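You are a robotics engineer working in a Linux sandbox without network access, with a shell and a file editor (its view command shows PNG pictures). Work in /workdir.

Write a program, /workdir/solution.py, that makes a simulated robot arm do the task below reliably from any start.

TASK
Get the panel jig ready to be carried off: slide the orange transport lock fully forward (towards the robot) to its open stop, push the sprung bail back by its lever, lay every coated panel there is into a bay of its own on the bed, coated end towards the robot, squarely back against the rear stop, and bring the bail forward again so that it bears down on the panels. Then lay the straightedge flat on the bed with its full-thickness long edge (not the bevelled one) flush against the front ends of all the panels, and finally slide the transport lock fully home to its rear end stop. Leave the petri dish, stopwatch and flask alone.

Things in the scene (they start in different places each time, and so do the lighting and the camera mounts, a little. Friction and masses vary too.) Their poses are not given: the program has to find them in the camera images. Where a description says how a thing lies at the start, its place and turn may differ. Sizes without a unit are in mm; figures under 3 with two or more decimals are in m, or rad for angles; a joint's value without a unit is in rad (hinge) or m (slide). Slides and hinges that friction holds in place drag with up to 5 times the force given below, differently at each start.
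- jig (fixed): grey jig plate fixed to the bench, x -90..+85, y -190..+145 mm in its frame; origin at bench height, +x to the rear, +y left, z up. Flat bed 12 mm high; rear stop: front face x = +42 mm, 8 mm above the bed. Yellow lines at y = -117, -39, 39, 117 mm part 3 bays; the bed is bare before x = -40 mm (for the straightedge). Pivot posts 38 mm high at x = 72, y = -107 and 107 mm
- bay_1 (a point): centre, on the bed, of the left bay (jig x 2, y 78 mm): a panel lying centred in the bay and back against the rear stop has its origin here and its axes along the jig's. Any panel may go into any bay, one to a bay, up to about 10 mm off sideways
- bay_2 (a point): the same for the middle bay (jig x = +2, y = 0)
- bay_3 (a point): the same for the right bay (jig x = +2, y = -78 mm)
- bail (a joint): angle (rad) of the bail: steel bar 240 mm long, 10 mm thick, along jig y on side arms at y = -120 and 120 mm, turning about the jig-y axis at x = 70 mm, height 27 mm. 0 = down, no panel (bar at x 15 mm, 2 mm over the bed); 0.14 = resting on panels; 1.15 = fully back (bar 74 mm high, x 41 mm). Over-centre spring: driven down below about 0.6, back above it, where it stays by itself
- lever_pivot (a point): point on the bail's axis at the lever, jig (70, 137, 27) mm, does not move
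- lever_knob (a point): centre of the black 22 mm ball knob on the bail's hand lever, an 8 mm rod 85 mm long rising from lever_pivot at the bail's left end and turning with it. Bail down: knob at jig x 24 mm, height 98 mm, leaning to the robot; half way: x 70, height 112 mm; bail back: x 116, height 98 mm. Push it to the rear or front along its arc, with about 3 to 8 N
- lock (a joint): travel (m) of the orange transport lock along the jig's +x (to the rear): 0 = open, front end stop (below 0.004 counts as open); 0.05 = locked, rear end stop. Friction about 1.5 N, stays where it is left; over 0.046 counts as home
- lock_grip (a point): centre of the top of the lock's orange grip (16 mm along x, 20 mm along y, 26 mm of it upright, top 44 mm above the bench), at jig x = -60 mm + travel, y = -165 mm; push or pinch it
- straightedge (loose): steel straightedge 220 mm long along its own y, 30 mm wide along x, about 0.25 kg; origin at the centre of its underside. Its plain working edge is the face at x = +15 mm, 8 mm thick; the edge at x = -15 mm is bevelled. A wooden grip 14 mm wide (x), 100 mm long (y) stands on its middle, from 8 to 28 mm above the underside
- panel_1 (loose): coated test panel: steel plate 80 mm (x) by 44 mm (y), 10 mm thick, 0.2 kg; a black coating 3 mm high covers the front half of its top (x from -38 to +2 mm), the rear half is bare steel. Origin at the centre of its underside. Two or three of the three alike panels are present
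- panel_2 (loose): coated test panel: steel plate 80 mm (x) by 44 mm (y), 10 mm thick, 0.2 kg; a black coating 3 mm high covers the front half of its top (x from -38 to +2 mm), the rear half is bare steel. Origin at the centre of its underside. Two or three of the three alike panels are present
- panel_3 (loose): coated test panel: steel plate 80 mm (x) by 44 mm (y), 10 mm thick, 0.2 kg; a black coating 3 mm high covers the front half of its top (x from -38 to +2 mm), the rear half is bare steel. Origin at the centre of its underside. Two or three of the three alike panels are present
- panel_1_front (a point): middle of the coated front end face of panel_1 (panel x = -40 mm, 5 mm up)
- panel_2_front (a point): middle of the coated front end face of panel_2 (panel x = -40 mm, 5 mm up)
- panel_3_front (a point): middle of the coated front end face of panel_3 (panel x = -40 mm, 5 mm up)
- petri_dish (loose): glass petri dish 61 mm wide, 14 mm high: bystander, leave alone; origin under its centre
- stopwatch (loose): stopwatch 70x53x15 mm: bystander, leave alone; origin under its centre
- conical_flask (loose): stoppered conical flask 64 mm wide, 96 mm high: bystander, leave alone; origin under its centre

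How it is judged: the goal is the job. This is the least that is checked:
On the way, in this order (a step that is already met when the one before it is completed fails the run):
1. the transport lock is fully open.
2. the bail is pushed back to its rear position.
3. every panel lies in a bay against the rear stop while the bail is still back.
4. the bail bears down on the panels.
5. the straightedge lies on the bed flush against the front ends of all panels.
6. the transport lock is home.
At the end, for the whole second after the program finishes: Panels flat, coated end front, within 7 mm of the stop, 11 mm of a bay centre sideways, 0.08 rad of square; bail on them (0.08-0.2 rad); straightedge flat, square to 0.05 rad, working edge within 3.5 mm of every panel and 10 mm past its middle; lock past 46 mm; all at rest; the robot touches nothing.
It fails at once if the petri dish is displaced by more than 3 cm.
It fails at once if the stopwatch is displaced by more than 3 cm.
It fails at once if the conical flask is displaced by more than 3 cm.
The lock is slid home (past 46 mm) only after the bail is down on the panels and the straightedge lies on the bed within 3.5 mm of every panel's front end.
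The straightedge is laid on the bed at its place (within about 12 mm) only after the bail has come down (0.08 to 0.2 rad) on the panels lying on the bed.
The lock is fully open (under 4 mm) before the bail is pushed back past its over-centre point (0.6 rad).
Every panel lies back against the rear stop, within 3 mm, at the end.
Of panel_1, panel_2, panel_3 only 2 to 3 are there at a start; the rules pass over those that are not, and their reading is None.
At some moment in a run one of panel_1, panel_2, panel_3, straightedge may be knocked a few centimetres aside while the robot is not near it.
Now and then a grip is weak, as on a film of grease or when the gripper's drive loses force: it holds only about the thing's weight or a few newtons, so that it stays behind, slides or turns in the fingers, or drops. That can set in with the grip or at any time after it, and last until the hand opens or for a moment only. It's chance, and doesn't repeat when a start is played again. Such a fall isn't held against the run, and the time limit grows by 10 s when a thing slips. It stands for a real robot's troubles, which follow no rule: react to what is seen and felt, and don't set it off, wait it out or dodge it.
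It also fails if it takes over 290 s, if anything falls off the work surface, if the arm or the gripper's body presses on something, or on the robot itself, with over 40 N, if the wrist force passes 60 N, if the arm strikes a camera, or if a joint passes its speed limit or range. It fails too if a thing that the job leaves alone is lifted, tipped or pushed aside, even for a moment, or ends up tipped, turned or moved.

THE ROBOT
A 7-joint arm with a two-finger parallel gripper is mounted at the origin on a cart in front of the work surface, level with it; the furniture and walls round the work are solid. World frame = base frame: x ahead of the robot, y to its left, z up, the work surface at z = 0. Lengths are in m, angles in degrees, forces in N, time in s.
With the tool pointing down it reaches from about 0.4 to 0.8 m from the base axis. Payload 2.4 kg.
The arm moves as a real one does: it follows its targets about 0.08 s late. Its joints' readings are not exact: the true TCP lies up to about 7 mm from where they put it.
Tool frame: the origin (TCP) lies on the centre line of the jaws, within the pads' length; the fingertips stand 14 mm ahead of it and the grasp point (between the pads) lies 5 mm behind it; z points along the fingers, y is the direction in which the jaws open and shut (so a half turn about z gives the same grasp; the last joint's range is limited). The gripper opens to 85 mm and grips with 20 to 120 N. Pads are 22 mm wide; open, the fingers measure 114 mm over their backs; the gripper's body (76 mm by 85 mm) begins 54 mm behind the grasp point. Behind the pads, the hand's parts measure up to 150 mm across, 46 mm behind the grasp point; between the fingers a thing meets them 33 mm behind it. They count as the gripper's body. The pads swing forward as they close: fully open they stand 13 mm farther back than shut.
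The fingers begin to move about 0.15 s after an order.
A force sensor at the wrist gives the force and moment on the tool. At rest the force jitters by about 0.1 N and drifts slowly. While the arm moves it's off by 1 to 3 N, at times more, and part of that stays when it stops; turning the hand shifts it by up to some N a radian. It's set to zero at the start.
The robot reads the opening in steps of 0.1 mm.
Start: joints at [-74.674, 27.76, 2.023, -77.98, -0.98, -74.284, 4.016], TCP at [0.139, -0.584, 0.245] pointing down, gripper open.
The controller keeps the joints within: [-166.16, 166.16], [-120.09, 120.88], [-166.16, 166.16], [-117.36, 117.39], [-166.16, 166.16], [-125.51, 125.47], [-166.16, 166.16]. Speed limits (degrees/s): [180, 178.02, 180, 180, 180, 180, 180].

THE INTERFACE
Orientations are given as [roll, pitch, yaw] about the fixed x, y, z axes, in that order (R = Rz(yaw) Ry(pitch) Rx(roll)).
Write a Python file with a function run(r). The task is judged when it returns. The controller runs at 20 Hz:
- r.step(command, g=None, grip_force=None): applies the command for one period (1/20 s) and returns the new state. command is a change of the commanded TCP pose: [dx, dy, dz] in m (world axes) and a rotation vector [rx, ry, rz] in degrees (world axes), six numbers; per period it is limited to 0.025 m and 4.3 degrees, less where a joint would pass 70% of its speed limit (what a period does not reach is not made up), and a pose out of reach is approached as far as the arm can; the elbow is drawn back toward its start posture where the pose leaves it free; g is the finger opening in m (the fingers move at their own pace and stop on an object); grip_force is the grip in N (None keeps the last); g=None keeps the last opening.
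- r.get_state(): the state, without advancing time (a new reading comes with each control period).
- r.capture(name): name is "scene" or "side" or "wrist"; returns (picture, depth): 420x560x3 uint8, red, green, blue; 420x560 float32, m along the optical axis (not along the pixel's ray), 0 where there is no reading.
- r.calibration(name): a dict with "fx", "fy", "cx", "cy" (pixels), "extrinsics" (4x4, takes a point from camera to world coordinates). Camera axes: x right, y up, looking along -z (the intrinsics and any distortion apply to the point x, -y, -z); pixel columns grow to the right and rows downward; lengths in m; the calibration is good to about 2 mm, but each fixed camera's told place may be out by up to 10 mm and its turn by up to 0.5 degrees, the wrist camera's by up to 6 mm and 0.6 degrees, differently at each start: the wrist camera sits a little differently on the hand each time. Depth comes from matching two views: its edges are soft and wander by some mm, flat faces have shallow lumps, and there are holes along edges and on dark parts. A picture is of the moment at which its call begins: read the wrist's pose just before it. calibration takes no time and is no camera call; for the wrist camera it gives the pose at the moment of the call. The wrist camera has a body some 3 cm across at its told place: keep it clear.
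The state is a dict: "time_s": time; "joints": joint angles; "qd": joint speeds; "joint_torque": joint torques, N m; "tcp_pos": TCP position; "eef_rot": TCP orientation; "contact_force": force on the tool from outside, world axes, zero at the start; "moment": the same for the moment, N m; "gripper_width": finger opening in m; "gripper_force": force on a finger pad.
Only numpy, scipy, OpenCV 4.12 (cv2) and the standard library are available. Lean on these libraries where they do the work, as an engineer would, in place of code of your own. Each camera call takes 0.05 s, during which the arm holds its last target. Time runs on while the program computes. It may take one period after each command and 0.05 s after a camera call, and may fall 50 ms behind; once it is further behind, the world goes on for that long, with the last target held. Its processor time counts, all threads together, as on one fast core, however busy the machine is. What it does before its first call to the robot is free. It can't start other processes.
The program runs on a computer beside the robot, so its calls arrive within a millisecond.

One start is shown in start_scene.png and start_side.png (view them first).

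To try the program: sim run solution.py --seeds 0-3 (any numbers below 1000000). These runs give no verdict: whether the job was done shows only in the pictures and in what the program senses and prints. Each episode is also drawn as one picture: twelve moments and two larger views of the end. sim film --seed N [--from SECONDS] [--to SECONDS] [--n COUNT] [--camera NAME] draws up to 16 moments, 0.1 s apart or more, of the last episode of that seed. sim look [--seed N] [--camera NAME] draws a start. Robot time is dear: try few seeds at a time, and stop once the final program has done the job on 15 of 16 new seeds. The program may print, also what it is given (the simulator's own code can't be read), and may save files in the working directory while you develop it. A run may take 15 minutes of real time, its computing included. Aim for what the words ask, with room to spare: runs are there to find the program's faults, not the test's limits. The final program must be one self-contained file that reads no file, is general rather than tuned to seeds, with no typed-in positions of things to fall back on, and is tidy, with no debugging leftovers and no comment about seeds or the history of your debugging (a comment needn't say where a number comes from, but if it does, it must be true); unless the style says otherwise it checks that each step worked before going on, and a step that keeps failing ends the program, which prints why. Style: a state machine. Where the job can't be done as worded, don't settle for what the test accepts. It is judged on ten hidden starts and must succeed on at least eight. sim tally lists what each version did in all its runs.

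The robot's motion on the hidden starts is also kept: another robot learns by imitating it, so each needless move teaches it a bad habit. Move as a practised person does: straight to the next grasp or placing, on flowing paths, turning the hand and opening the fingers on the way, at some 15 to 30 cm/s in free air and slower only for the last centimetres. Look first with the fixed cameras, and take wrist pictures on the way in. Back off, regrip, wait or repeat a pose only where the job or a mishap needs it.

```bash
cd /workdir; ls -la; sim --help; nproc; python3 -V
```

View /workdir/start_scene.png

View /workdir/start_side.png

```text
total 764
drwxr-xr-x  3 agent agent   4096 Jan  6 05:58 .
drwxr-xr-x 23 root  root    4096 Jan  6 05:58 ..
drwxr-xr-x  2 agent agent   4096 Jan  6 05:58 pics
-rw-r--r--  1 agent agent 369597 Jan  1  1970 start_scene.png
-rw-r--r--  1 agent agent 396239 Jan  1  1970 start_side.png
usage: sim [-h] {run,look,film,tally} ...

positional arguments:
  {run,look,film,tally}

options:
  -h, --help            show this help message and exit
4
Python 3.13.15
```

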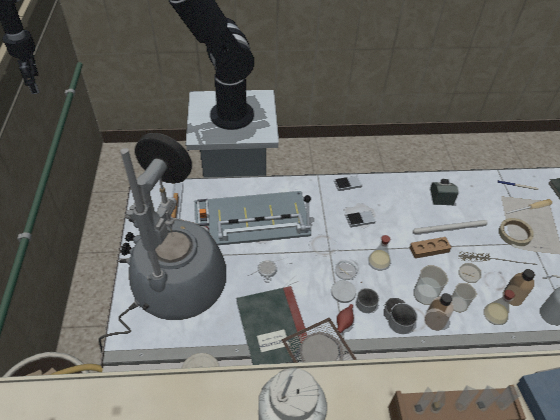

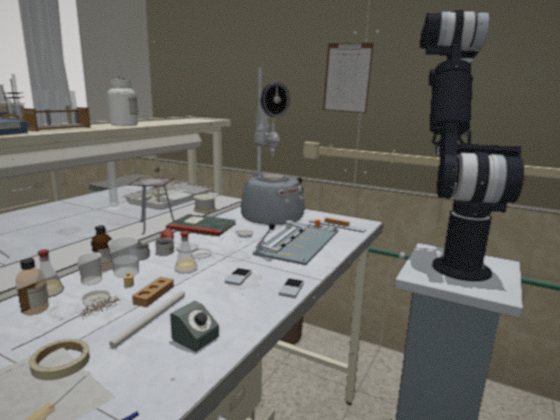

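```bash
cd /workdir; for c in run look film tally; do sim $c --help; done; ls pics; sim tally; python3 -c "import numpy,scipy,cv2;print(numpy.__version__,scipy.__version__,cv2.__version__)"; pip list 2>/dev/null
```

```bash
cd /workdir; mkdir -p d; cat > cap.py <<'E'
import numpy as np, pickle, time, os
def run(r):
    s=r.get_state(); print(s)
    out={'s':s}
    for n in ('scene','side','wrist'):
        out[n]=(r.capture(n),r.calibration(n)); print(n,out[n][1])
    k=len(os.listdir('d'))
    pickle.dump(out,open('d/start_%d.pk'%int(time.time()*1000),'wb'))
E
time sim run cap.py --seeds 0-0; ls d pics
```

```text
usage: sim run [-h] [--seeds SEEDS] [--film] program

positional arguments:
  program

options:
  -h, --help     show this help message and exit
  --seeds SEEDS
  --film
usage: sim look [-h] [--seed SEED] [--camera CAMERA]

options:
  -h, --help       show this help message and exit
  --seed SEED
  --camera CAMERA
usage: sim film [-h] [--seed SEED] [--from START] [--to STOP] [--n N]
                [--camera CAMERA]

options:
  -h, --help       show this help message and exit
  --seed SEED
  --from START
  --to STOP
  --n N
  --camera CAMERA
usage: sim tally [-h] [program]

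positional arguments:
  program

options:
  -h, --help  show this help message and exit
no runs yet
2.3.5 1.16.1 4.12.0
```

```text
seed 0: ran (1.45 s)
  peaks (forces smoothed over 0.04 s; joint_speed as a share of its limit): {'wrist_N': 0.02, 'joint_speed': 0.0}
  printed:
    {'time_s': 0.0, 'joints': array([-74.67367796,  27.8182398 ,   2.02668429, -78.02893051,
            -0.97453139, -74.28432821,   4.0166073 ]), 'qd': array([-0.13341964, -0.05081494, -0.10251773, -0.05078659,  0.0463973 ,
            0.29740682,  0.03394208]), 'joint_torque': array([-3.09518708e-02, -3.50152546e+01, -1.55192459e+00,  1.42429470e+01,
           -6.31867157e-01,  6.41126029e-03,  2.80775841e-02]), 'tcp_pos': array([ 0.13896808, -0.58327369,  0.24430534]), 'eef_rot': array([-1.79999903e+02,  1.14774841e-01, -7.65968731e+01]), 'contact_force': array([0., 0., 0.]), 'moment': array([-0.00405777, -0.00262471, -0.00610352]), 'gripper_force': 0.0, 'gripper_width': 0.085384}
    scene {'fx': 520.1992487126086, 'fy': 520.1992487126086, 'cx': 273.9540402771454, 'cy': 216.4813327550324, 'extrinsics': array([[ 0.09541554, -0.74618527,  0.65886525,  1.49455779],
           [ 0.99537946,  0.07866901, -0.05505377,  0.01903824],
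           [-0.01075196,  0.66107393,  0.75024373,  1.19110782],
           [ 0.        ,  0.        ,  0.        ,  1.        ]])}
    side {'fx': 404.77063442685153, 'fy': 404.77063442685153, 'cx': 277.91630189671565, 'cy': 214.40367198024566, 'extrinsics': array([[-0.87572282,  0.13170301, -0.46450389, -0.07471361],
           [-0.48263238, -0.26519159,  0.83470918,  1.20966694],
           [-0.01324881,  0.95515849,  0.29579847,  0.47264975],
           [ 0.        ,  0.        ,  0.        ,  1.        ]])}
    wrist {'fx': 347.2445802386645, 'fy': 347.2445802386645, 'cx': 272.9002267819805, 'cy': 213.67170190548183, 'extrinsics': array([[-0.97280255,  0.21986913,  0.07288874,  0.17282859],
           [-0.23162839, -0.92589344, -0.29844536, -0.65652837],
           [ 0.00186829, -0.30721151,  0.95163943,  0.3736044 ],
           [ 0.        ,  0.        ,  0.        ,  1.        ]])}
1 run
d:
start_1799215144709.pk

pics:

real	0m14.244s
user	0m0.049s
sys	0m0.005s
```

```bash
cd /workdir; time sim run cap.py --seeds 1-11 | grep -E "^seed|run"; ls d pics; for c in scene side wrist; do sim look --seed 1 --camera $c; done; ls . pics
```

```text
seed 1: ran (1.53 s, 0.08 s of it while the program computed)
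seed 2: ran (1.45 s)
seed 3: ran (1.54 s, 0.09 s of it while the program computed)
seed 4: ran (1.45 s)
seed 5: ran (1.45 s)
seed 6: ran (1.45 s)
seed 7: ran (1.45 s)
seed 8: ran (1.45 s)
seed 9: ran (1.45 s)
seed 10: ran (1.45 s)
seed 11: ran (1.45 s)
11 run
d:
start_1799215144709.pk
start_1799215165702.pk
start_1799215165872.pk
start_1799215166005.pk
start_1799215167212.pk
start_1799215178592.pk
start_1799215178617.pk
start_1799215180663.pk
start_1799215181772.pk
start_1799215187203.pk
start_1799215187219.pk
start_1799215189336.pk

pics:
picture: /workdir/pics/look_1.png
picture: /workdir/pics/look_2.png
picture: /workdir/pics/look_3.png
.:
cap.py
d
pics
start_scene.png
start_side.png

pics:
look_1.png
look_2.png
look_3.png

real	0m40.391s
user	0m0.040s
sys	0m0.008s
```

```bash
cd /workdir; cat > v.py <<'E'
import pickle,glob,cv2,numpy as np
fs=sorted(glob.glob('d/start_*'))
D=[pickle.load(open(f,'rb')) for f in fs]
for n in ('scene','side'):
    ims=[d[n][0][0][:,:,::-1] for d in D]
    cv2.imwrite(f'pics/all_{n}.png',np.vstack([np.hstack(ims[i*3:i*3+3]) for i in range(4)]))
for d in D:
    print(np.round(d['scene'][1]['extrinsics'][:3,3],3),np.round(d['side'][1]['extrinsics'][:3,3],3),round(d['scene'][1]['fx']),round(d['side'][1]['fx']),round(d['wrist'][1]['fx']),d['s']['tcp_pos'].round(3))
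E
python3 v.py
```

View /workdir/pics/all_scene.png

View /workdir/pics/all_side.png

View /workdir/pics/look_3.png

```text
[1.495 0.019 1.191] [-0.075  1.21   0.473] 520 405 347 [ 0.139 -0.583  0.244]
[1.489 0.022 1.196] [-0.051  1.212  0.492] 520 405 347 [ 0.139 -0.583  0.244]
[1.499 0.035 1.2  ] [-0.075  1.211  0.49 ] 520 405 347 [ 0.139 -0.583  0.244]
[1.512 0.039 1.19 ] [-0.057  1.214  0.496] 520 405 347 [ 0.139 -0.583  0.244]
[1.506 0.044 1.215] [-0.068  1.214  0.497] 520 405 347 [ 0.139 -0.583  0.244]
[1.503 0.049 1.191] [-0.048  1.204  0.484] 520 405 347 [ 0.139 -0.583  0.244]
[1.513 0.05  1.216] [-0.074  1.208  0.5  ] 520 405 347 [ 0.139 -0.583  0.244]
[1.48  0.029 1.186] [-0.074  1.193  0.469] 520 405 347 [ 0.139 -0.583  0.244]
[1.482 0.041 1.209] [-0.047  1.216  0.492] 520 405 347 [ 0.139 -0.583  0.244]
[1.481 0.044 1.189] [-0.06   1.233  0.475] 520 405 347 [ 0.139 -0.583  0.244]
[1.489 0.053 1.19 ] [-0.057  1.191  0.478] 520 405 347 [ 0.139 -0.583  0.244]
[1.481 0.044 1.209] [-0.068  1.207  0.482] 520 405 347 [ 0.139 -0.583  0.244]
```

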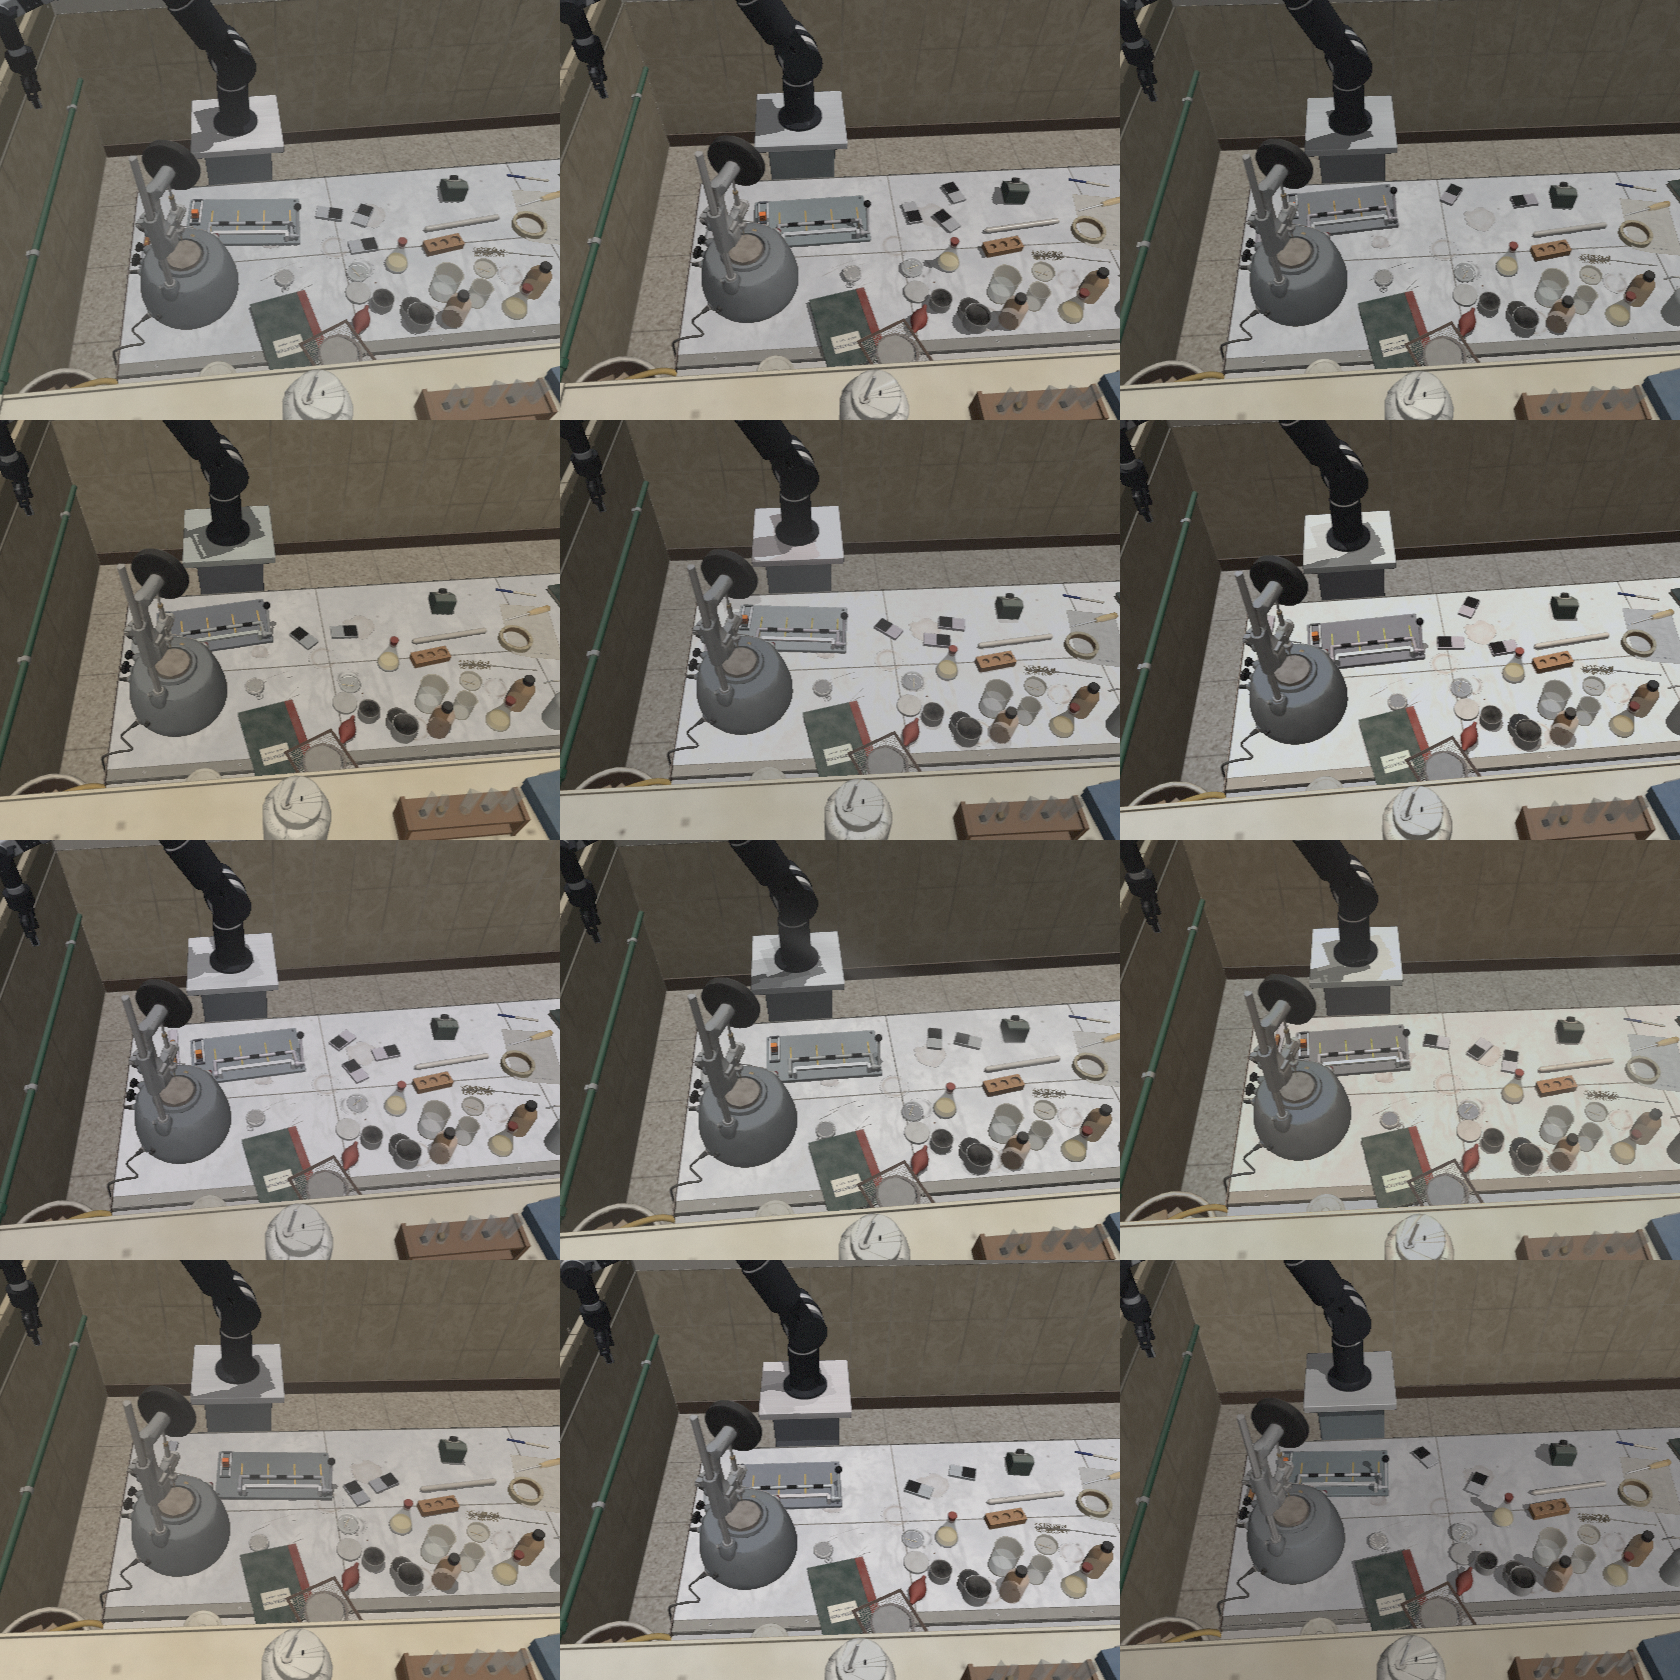

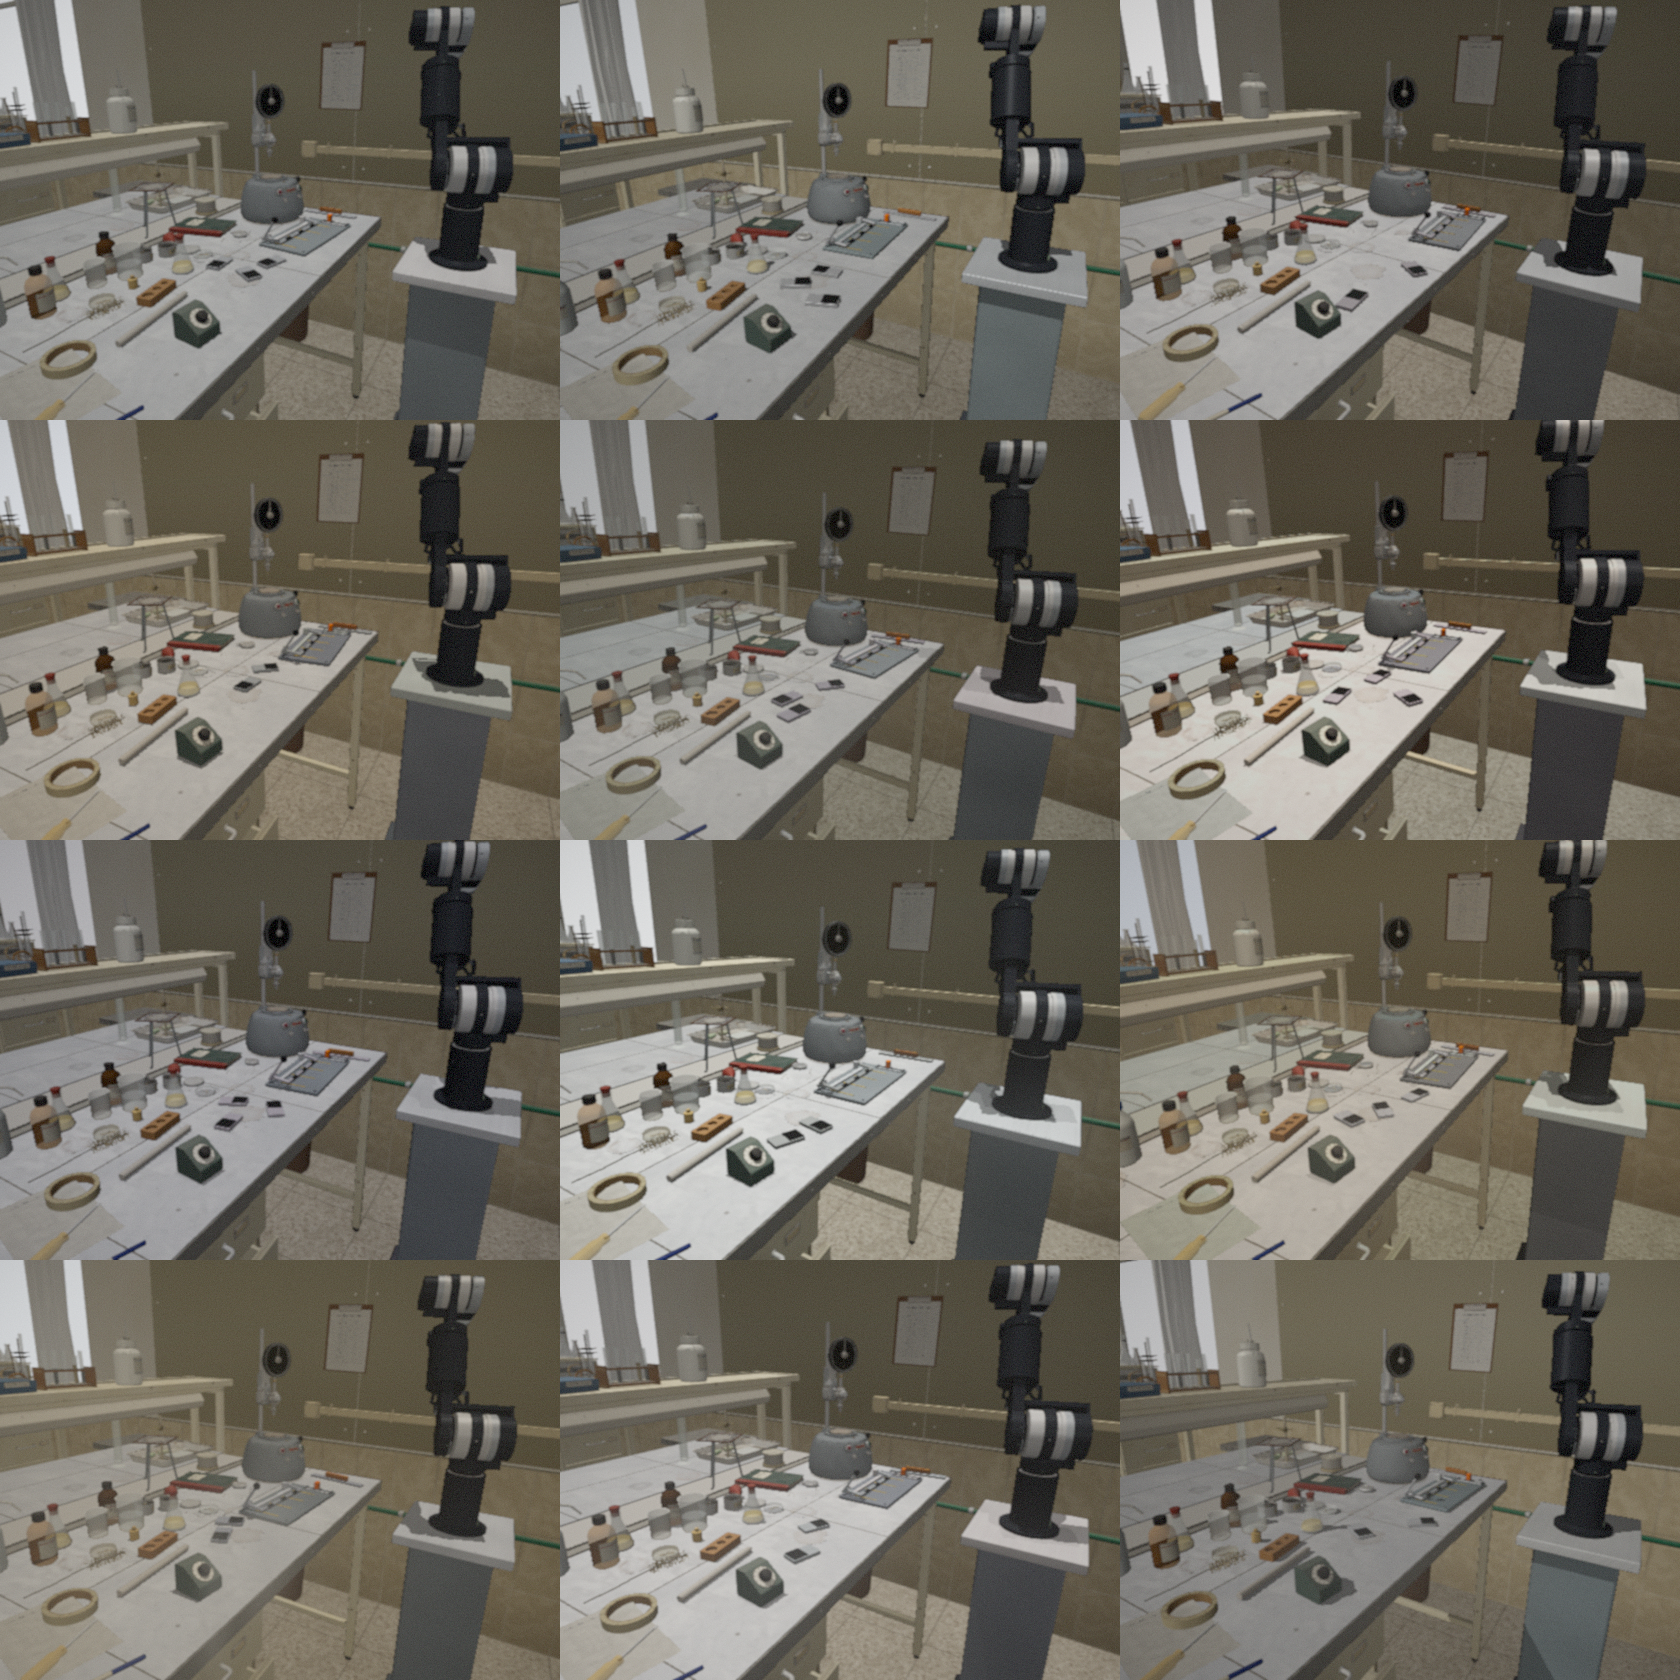

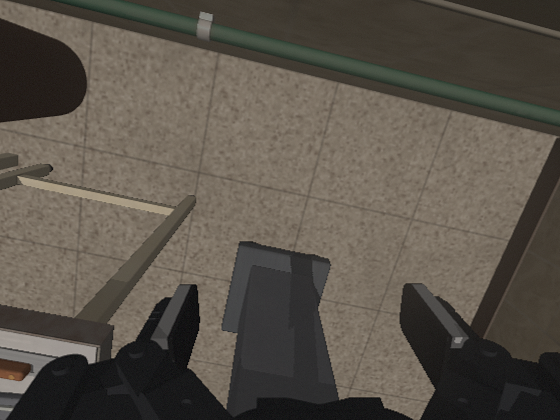

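```bash
cd /workdir; cat > u.py <<'E'
import pickle,glob,cv2,numpy as np
def cloud(dep,c):
    v,u=np.mgrid[:420,:560]
    P=np.stack([(u-c['cx'])/c['fx']*dep,-(v-c['cy'])/c['fy']*dep,-dep],-1)
    E=c['extrinsics'];return P@E[:3,:3].T+E[:3,3]
def ortho(img,c,z,x0,x1,y0,y1,res):
    xs=np.arange(x1,x0,-res);ys=np.arange(y1,y0,-res)
    X,Y=np.meshgrid(xs,ys,indexing='ij');E=c['extrinsics']
    P=(np.stack([X,Y,X*0+z],-1)-E[:3,3])@E[:3,:3]
    u=c['cx']+c['fx']*P[...,0]/-P[...,2];v=c['cy']-c['fy']*P[...,1]/-P[...,2]
    return cv2.remap(img,u.astype('f4'),v.astype('f4'),cv2.INTER_CUBIC)
def cm(z,a,b): return cv2.applyColorMap(np.clip((z-a)/(b-a)*255,0,255).astype('u1'),cv2.COLORMAP_TURBO)
E
cat > v.py <<'E'
from u import *
D=[pickle.load(open(f,'rb')) for f in sorted(glob.glob('d/start_*'))]
rows=[]
for d in D[:2]:
  for n in ('scene','side'):
    (im,dep),c=d[n];P=cloud(dep,c);h=cm(P[...,2],-.02,.06);h[dep==0]=0
    rows.append(np.hstack([ortho(a,c,.01,.3,.9,-.5,.7,.0015) for a in (im[:,:,::-1].copy(),h)]))
cv2.imwrite('pics/a.png',np.vstack(rows))
# fused max height
import itertools
H=np.zeros((200,280))
for d in D:
  for n in ('scene','side'):
    (im,dep),c=d[n];P=cloud(dep,c)[dep>0]
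    i=((0.9-P[:,0])/.005).astype(int);j=((.7-P[:,1])/.005).astype(int);k=(i>=0)&(i<200)&(j>=0)&(j<280)
    np.maximum.at(H,(i[k],j[k]),P[k,2])
h=cv2.resize(cm(H,0,.6),None,fx=5,fy=5,interpolation=0)
for x in np.arange(0,.91,.1): cv2.putText(h,'%.1f'%x,(0,int((.9-x)*1000)),0,.5,(255,255,255));cv2.line(h,(0,int((.9-x)*1000)),(1400,int((.9-x)*1000)),(99,99,99))
for y in np.arange(-.6,.71,.1): cv2.putText(h,'%.1f'%y,(int((.7-y)*1000),990),0,.5,(255,255,255));cv2.line(h,(int((.7-y)*1000),0),(int((.7-y)*1000),1000),(99,99,99))
cv2.imwrite('pics/b.png',h)
E
python3 v.py
```

View /workdir/pics/a.png

View /workdir/pics/b.png

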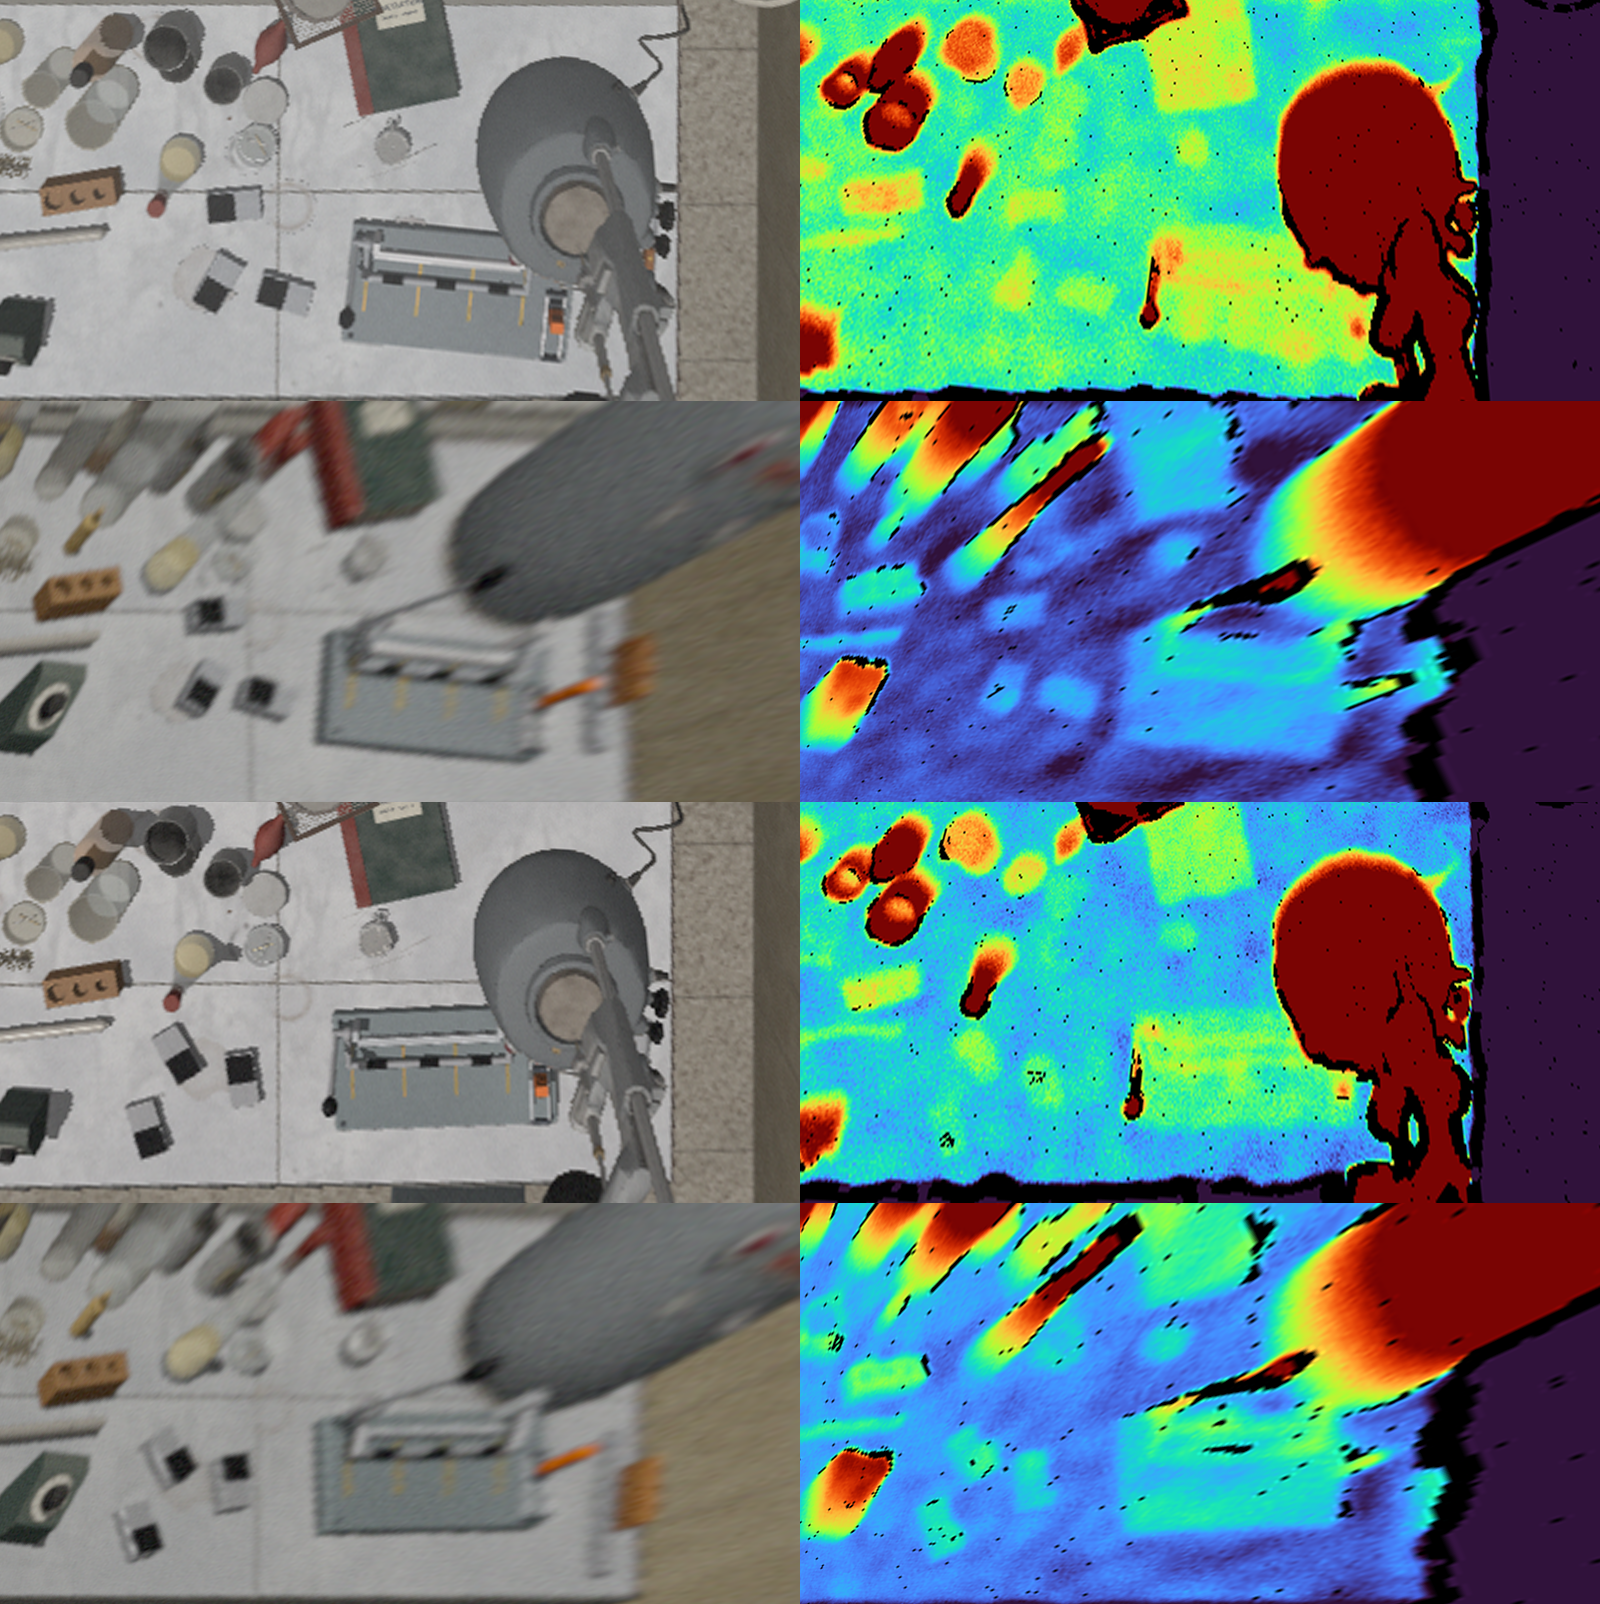

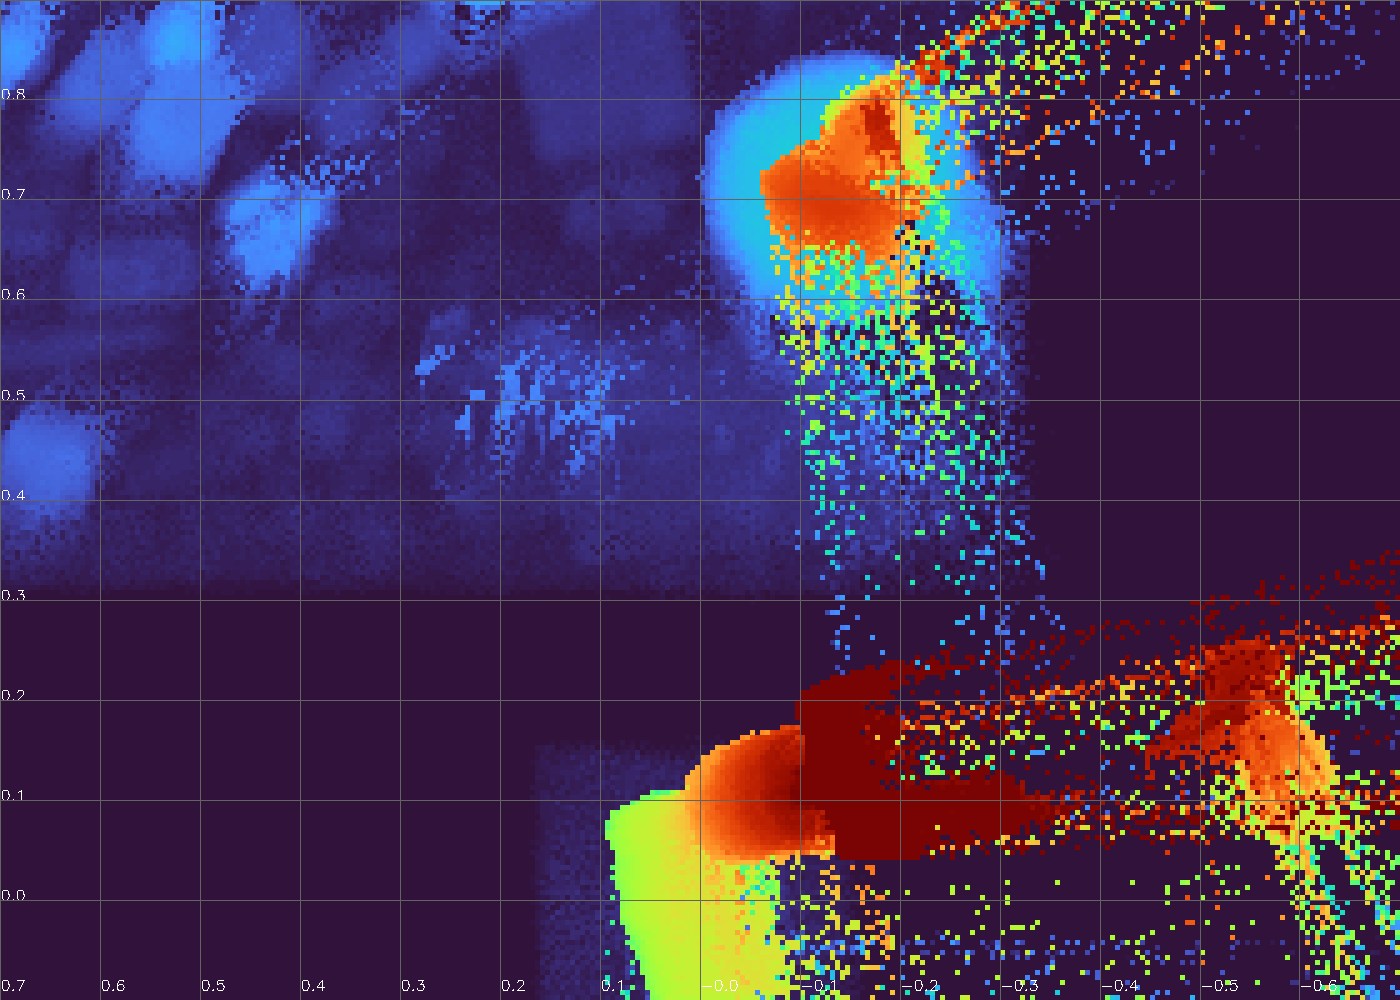

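```bash
cd /workdir; cat > ex1.py <<'E'
import numpy as np, pickle
from scipy.spatial.transform import Rotation as Ro
def run(r):
    s=r.get_state(); log=[]; shots=[]
    key='%05d'%int(abs(r.calibration('scene')['extrinsics'][:3,3].sum())*1e7%1e5); print('KEY',key)
    cur=np.array([*s['tcp_pos'],s['eef_rot'][2]])
    def shot(n,tag):
        st=r.get_state(); c=r.calibration(n); im=r.capture(n); shots.append((tag,n,st,c,im))
    def go(t,g=None,v=.25,w=60,hold=6):
        nonlocal cur
        t=np.array(t,float); d=t-cur; T=max(np.linalg.norm(d[:3])/v,abs(d[3])/w,.3)*1.5; n=int(T*20); a=cur.copy()
        for i in range(1,n+1+hold):
            u=min(i/n,1); p=a+d*(3*u*u-2*u**3); e=p-cur; cur=p
            st=r.step([*e[:3],0,0,e[3]],g); log.append((cur.copy(),st))
        print(t,st['tcp_pos'].round(4),st['eef_rot'].round(2),st['joints'].round(1),st['contact_force'].round(1),st['gripper_width'])
    for n in('scene','side','wrist'): shot(n,'start')
    go([.42,-.25,.22,-77]); shot('wrist','a')
    go([.42,-.12,.20,-90],.032); shot('wrist','b')
    go([.42,-.22,.12,0]); shot('wrist','c')
    go([.44,-.08,.14,-90]); shot('wrist','d')
    go([.44,.06,.20,0],.06); shot('wrist','e')
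    go([.44,.06,.13,0],.044); shot('wrist','f')
    go([.47,.36,.2,0],.06); shot('wrist','g')
    go([.47,.36,.13,90],.0); shot('wrist','h')
    go([.47,.36,.2,190],.085); shot('wrist','i')
    go([.47,.36,.2,205],w=20)
    go([.47,.36,.2,220],w=20,hold=20)
    pickle.dump((log,shots),open(f'd/ex1_{key}.pk','wb'))
E
sim run ex1.py --seeds 0-2
```

```text
seed 0: ran (25.25 s)
  peaks (forces smoothed over 0.04 s; joint_speed as a share of its limit): {'wrist_N': 1.38, 'joint_speed': 0.37}
  printed:
    KEY 47038
    [  0.42  -0.25   0.22 -77.  ] [ 0.4198 -0.2508  0.221 ] [ 1.7998e+02 -3.0000e-02 -7.7040e+01] [ -31.    14.7    5.1 -100.1   -1.5  -65.2   51.6] [ 0.1  0.1 -0.1] 0.085384
    [  0.42  -0.12   0.2  -90.  ] [ 0.4194 -0.1209  0.2009] [179.97  -0.   -90.11] [ -14.7    9.9    3.5 -109.4   -0.7  -60.7   79.3] [ 0.3  0.  -0.1] 0.032032
    [ 0.42 -0.22  0.12  0.  ] [ 0.4199 -0.2208  0.1211] [ 1.7997e+02 -1.0000e-02 -3.0000e-02] [ -27.3   20.2    4.6 -109.2   -2.1  -50.7  -21.7] [-1.7 -0.7  0.1] 0.032032
    [ 4.4e-01 -8.0e-02  1.4e-01 -9.0e+01] [ 0.4401 -0.0802  0.1406] [179.97  -0.   -89.97] [   3.9   19.1  -11.7 -108.7    4.8  -52.7   79.9] [ 0.4 -0.2 -0. ] 0.032032
    [0.44 0.06 0.2  0.  ] [0.4401 0.0594 0.2015] [ 1.7996e+02 -6.0000e-02  4.0000e-02] [  10.5   11.     1.9 -108.    -0.5  -60.9   12.6] [-1.5 -0.9 -0.2] 0.060008
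    [0.44 0.06 0.13 0.  ] [0.4396 0.0595 0.1307] [1.7998e+02 8.0000e-02 1.0000e-02] [ 1.240e+01  1.700e+01 -3.000e-01 -1.123e+02  1.000e-01 -5.080e+01
      1.210e+01] [-2.  -0.9  0.3] 0.043991999999999996
    [0.47 0.36 0.2  0.  ] [0.4701 0.3593 0.2012] [ 1.7997e+02 -3.0000e-02 -0.0000e+00] [ 36.6  27.9   6.  -84.2  -3.1 -68.1  43.1] [-1.8 -1.  -0.1] 0.060008
    [ 0.47  0.36  0.13 90.  ] [0.4697 0.3591 0.1306] [-1.7996e+02  6.0000e-02  9.0000e+01] [ 31.2  30.9  13.5 -90.6  -8.  -59.5 -43.1] [-0.9 -2.9 -0.2] 0.0
    [  0.47   0.36   0.2  190.  ] [0.4701 0.3597 0.2017] [ 1.7997e+02  8.0000e-02 -1.7000e+02] [  28.3   26.3   17.6  -86.9   -8.3  -68.  -142.7] [ 1.2 -1.9  0.1] 0.08496799999999999
    [4.70e-01 3.60e-01 2.00e-01 2.05e+02] [0.4701 0.3596 0.2005] [ 1.7999e+02 -4.0000e-02 -1.5501e+02] [  29.4   26.5   16.1  -86.5   -7.7  -68.  -158.2] [ 1.5 -1.3  0.1] 0.08496799999999999
    [4.7e-01 3.6e-01 2.0e-01 2.2e+02] [0.4699 0.3596 0.2011] [-1.7999e+02  1.0000e-02 -1.3998e+02] [  13.9   25.4   37.3  -91.2  -16.2  -68.8 -165.6] [ 1.4 -1.   0.1] 0.08496799999999999
seed 1: ran (25.25 s)
  peaks (forces smoothed over 0.04 s; joint_speed as a share of its limit): {'wrist_N': 1.39, 'joint_speed': 0.37}
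  printed:
    KEY 09969
    [  0.42  -0.25   0.22 -77.  ] [ 0.4198 -0.2508  0.221 ] [ 1.7998e+02 -3.0000e-02 -7.7040e+01] [ -31.    14.7    5.1 -100.1   -1.5  -65.2   51.6] [-0.1 -0.  -0. ] 0.085384
    [  0.42  -0.12   0.2  -90.  ] [ 0.4194 -0.1209  0.2009] [179.97  -0.   -90.11] [ -14.7    9.9    3.5 -109.4   -0.7  -60.7   79.3] [-0.1 -0.1 -0.1] 0.032032
    [ 0.42 -0.22  0.12  0.  ] [ 0.4199 -0.2208  0.1211] [ 1.7997e+02 -1.0000e-02 -3.0000e-02] [ -27.3   20.2    4.6 -109.2   -2.1  -50.7  -21.7] [0.5 1.5 0. ] 0.032032
    [ 4.4e-01 -8.0e-02  1.4e-01 -9.0e+01] [ 0.4401 -0.0802  0.1406] [179.97  -0.   -89.97] [   3.9   19.1  -11.7 -108.7    4.8  -52.7   79.9] [-0.2 -0.3  0. ] 0.032032
    [0.44 0.06 0.2  0.  ] [0.4401 0.0594 0.2015] [ 1.7996e+02 -7.0000e-02  4.0000e-02] [  10.5   11.     1.9 -108.    -0.5  -60.9   12.6] [0.4 1.1 0.1] 0.060008
    [0.44 0.06 0.13 0.  ] [0.4396 0.0595 0.1307] [1.7998e+02 8.0000e-02 1.0000e-02] [ 1.240e+01  1.700e+01 -3.000e-01 -1.123e+02  1.000e-01 -5.080e+01
      1.210e+01] [0.1 1.2 0.3] 0.043991999999999996
    [0.47 0.36 0.2  0.  ] [0.4701 0.3593 0.2012] [ 1.7997e+02 -3.0000e-02 -0.0000e+00] [ 36.6  27.9   6.  -84.2  -3.1 -68.1  43.1] [0.3 1.3 0. ] 0.060008
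    [ 0.47  0.36  0.13 90.  ] [0.4697 0.3591 0.1306] [-1.7996e+02  6.0000e-02  9.0000e+01] [ 31.2  30.9  13.5 -90.6  -8.  -59.5 -43.1] [-0.9  2.  -0.1] 0.0
    [  0.47   0.36   0.2  190.  ] [0.4701 0.3597 0.2017] [ 1.7997e+02  8.0000e-02 -1.7000e+02] [  28.3   26.3   17.6  -86.9   -8.3  -68.  -142.7] [-1.6  0.2 -0.2] 0.08496799999999999
    [4.70e-01 3.60e-01 2.00e-01 2.05e+02] [0.4701 0.3596 0.2005] [ 1.7999e+02 -4.0000e-02 -1.5501e+02] [  29.4   26.5   16.1  -86.5   -7.7  -68.  -158.2] [-1.2  0.1  0.1] 0.08496799999999999
    [4.7e-01 3.6e-01 2.0e-01 2.2e+02] [0.4699 0.3596 0.2011] [-1.7999e+02  1.0000e-02 -1.3998e+02] [  13.9   25.4   37.3  -91.2  -16.2  -68.8 -165.6] [-1.   0.2  0.1] 0.08496799999999999
seed 2: ran (25.25 s)
  peaks (forces smoothed over 0.04 s; joint_speed as a share of its limit): {'wrist_N': 1.39, 'joint_speed': 0.37}
  printed:
    KEY 63063
    [  0.42  -0.25   0.22 -77.  ] [ 0.4198 -0.2508  0.221 ] [ 1.7998e+02 -3.0000e-02 -7.7040e+01] [ -31.    14.7    5.1 -100.1   -1.5  -65.2   51.6] [-0.  -0.2 -0.1] 0.085384
    [  0.42  -0.12   0.2  -90.  ] [ 0.4194 -0.1209  0.2009] [179.97  -0.   -90.11] [ -14.7    9.9    3.5 -109.4   -0.7  -60.7   79.3] [-0.2 -0.2  0.1] 0.032032
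    [ 0.42 -0.22  0.12  0.  ] [ 0.4199 -0.2208  0.1211] [ 1.7997e+02 -1.0000e-02 -3.0000e-02] [ -27.3   20.2    4.6 -109.2   -2.1  -50.7  -21.7] [0.  0.5 0. ] 0.032032
    [ 4.4e-01 -8.0e-02  1.4e-01 -9.0e+01] [ 0.4401 -0.0802  0.1406] [179.97  -0.   -89.97] [   3.9   19.1  -11.7 -108.7    4.8  -52.7   79.9] [ 0.  -0.2 -0. ] 0.032032
    [0.44 0.06 0.2  0.  ] [0.4401 0.0594 0.2015] [ 1.7996e+02 -6.0000e-02  4.0000e-02] [  10.5   11.     1.9 -108.    -0.5  -60.9   12.6] [0.  0.3 0.3] 0.060008
    [0.44 0.06 0.13 0.  ] [0.4396 0.0595 0.1307] [1.7998e+02 8.0000e-02 1.0000e-02] [ 1.240e+01  1.700e+01 -3.000e-01 -1.123e+02  1.000e-01 -5.080e+01
      1.210e+01] [0.1 0.4 0.2] 0.043991999999999996
    [0.47 0.36 0.2  0.  ] [0.4701 0.3593 0.2012] [ 1.7997e+02 -3.0000e-02 -0.0000e+00] [ 36.6  27.9   6.  -84.2  -3.1 -68.1  43.1] [-0.2  0.3  0.1] 0.060008
    [ 0.47  0.36  0.13 90.  ] [0.4697 0.3591 0.1306] [-1.7996e+02  6.0000e-02  9.0000e+01] [ 31.2  30.9  13.5 -90.6  -8.  -59.5 -43.1] [-0.6  0.5  0. ] 0.0
    [  0.47   0.36   0.2  190.  ] [0.4701 0.3597 0.2017] [ 1.7997e+02  8.0000e-02 -1.7000e+02] [  28.3   26.3   17.6  -86.9   -8.3  -68.  -142.7] [-0.4 -0.2 -0. ] 0.08496799999999999
    [4.70e-01 3.60e-01 2.00e-01 2.05e+02] [0.4701 0.3596 0.2005] [ 1.7999e+02 -4.0000e-02 -1.5501e+02] [  29.4   26.5   16.1  -86.5   -7.7  -68.  -158.2] [-0.4 -0.4  0.1] 0.08496799999999999
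    [4.7e-01 3.6e-01 2.0e-01 2.2e+02] [0.4699 0.3596 0.2011] [-1.7999e+02  1.0000e-02 -1.3998e+02] [  13.9   25.4   37.3  -91.2  -16.2  -68.8 -165.6] [-0.5 -0.3  0.3] 0.08496799999999999
seed 0 drawn, picture: /workdir/pics/film_15_0.png
seed 1 drawn, picture: /workdir/pics/film_15_1.png
seed 2 drawn, picture: /workdir/pics/film_15_2.png
3 run
```

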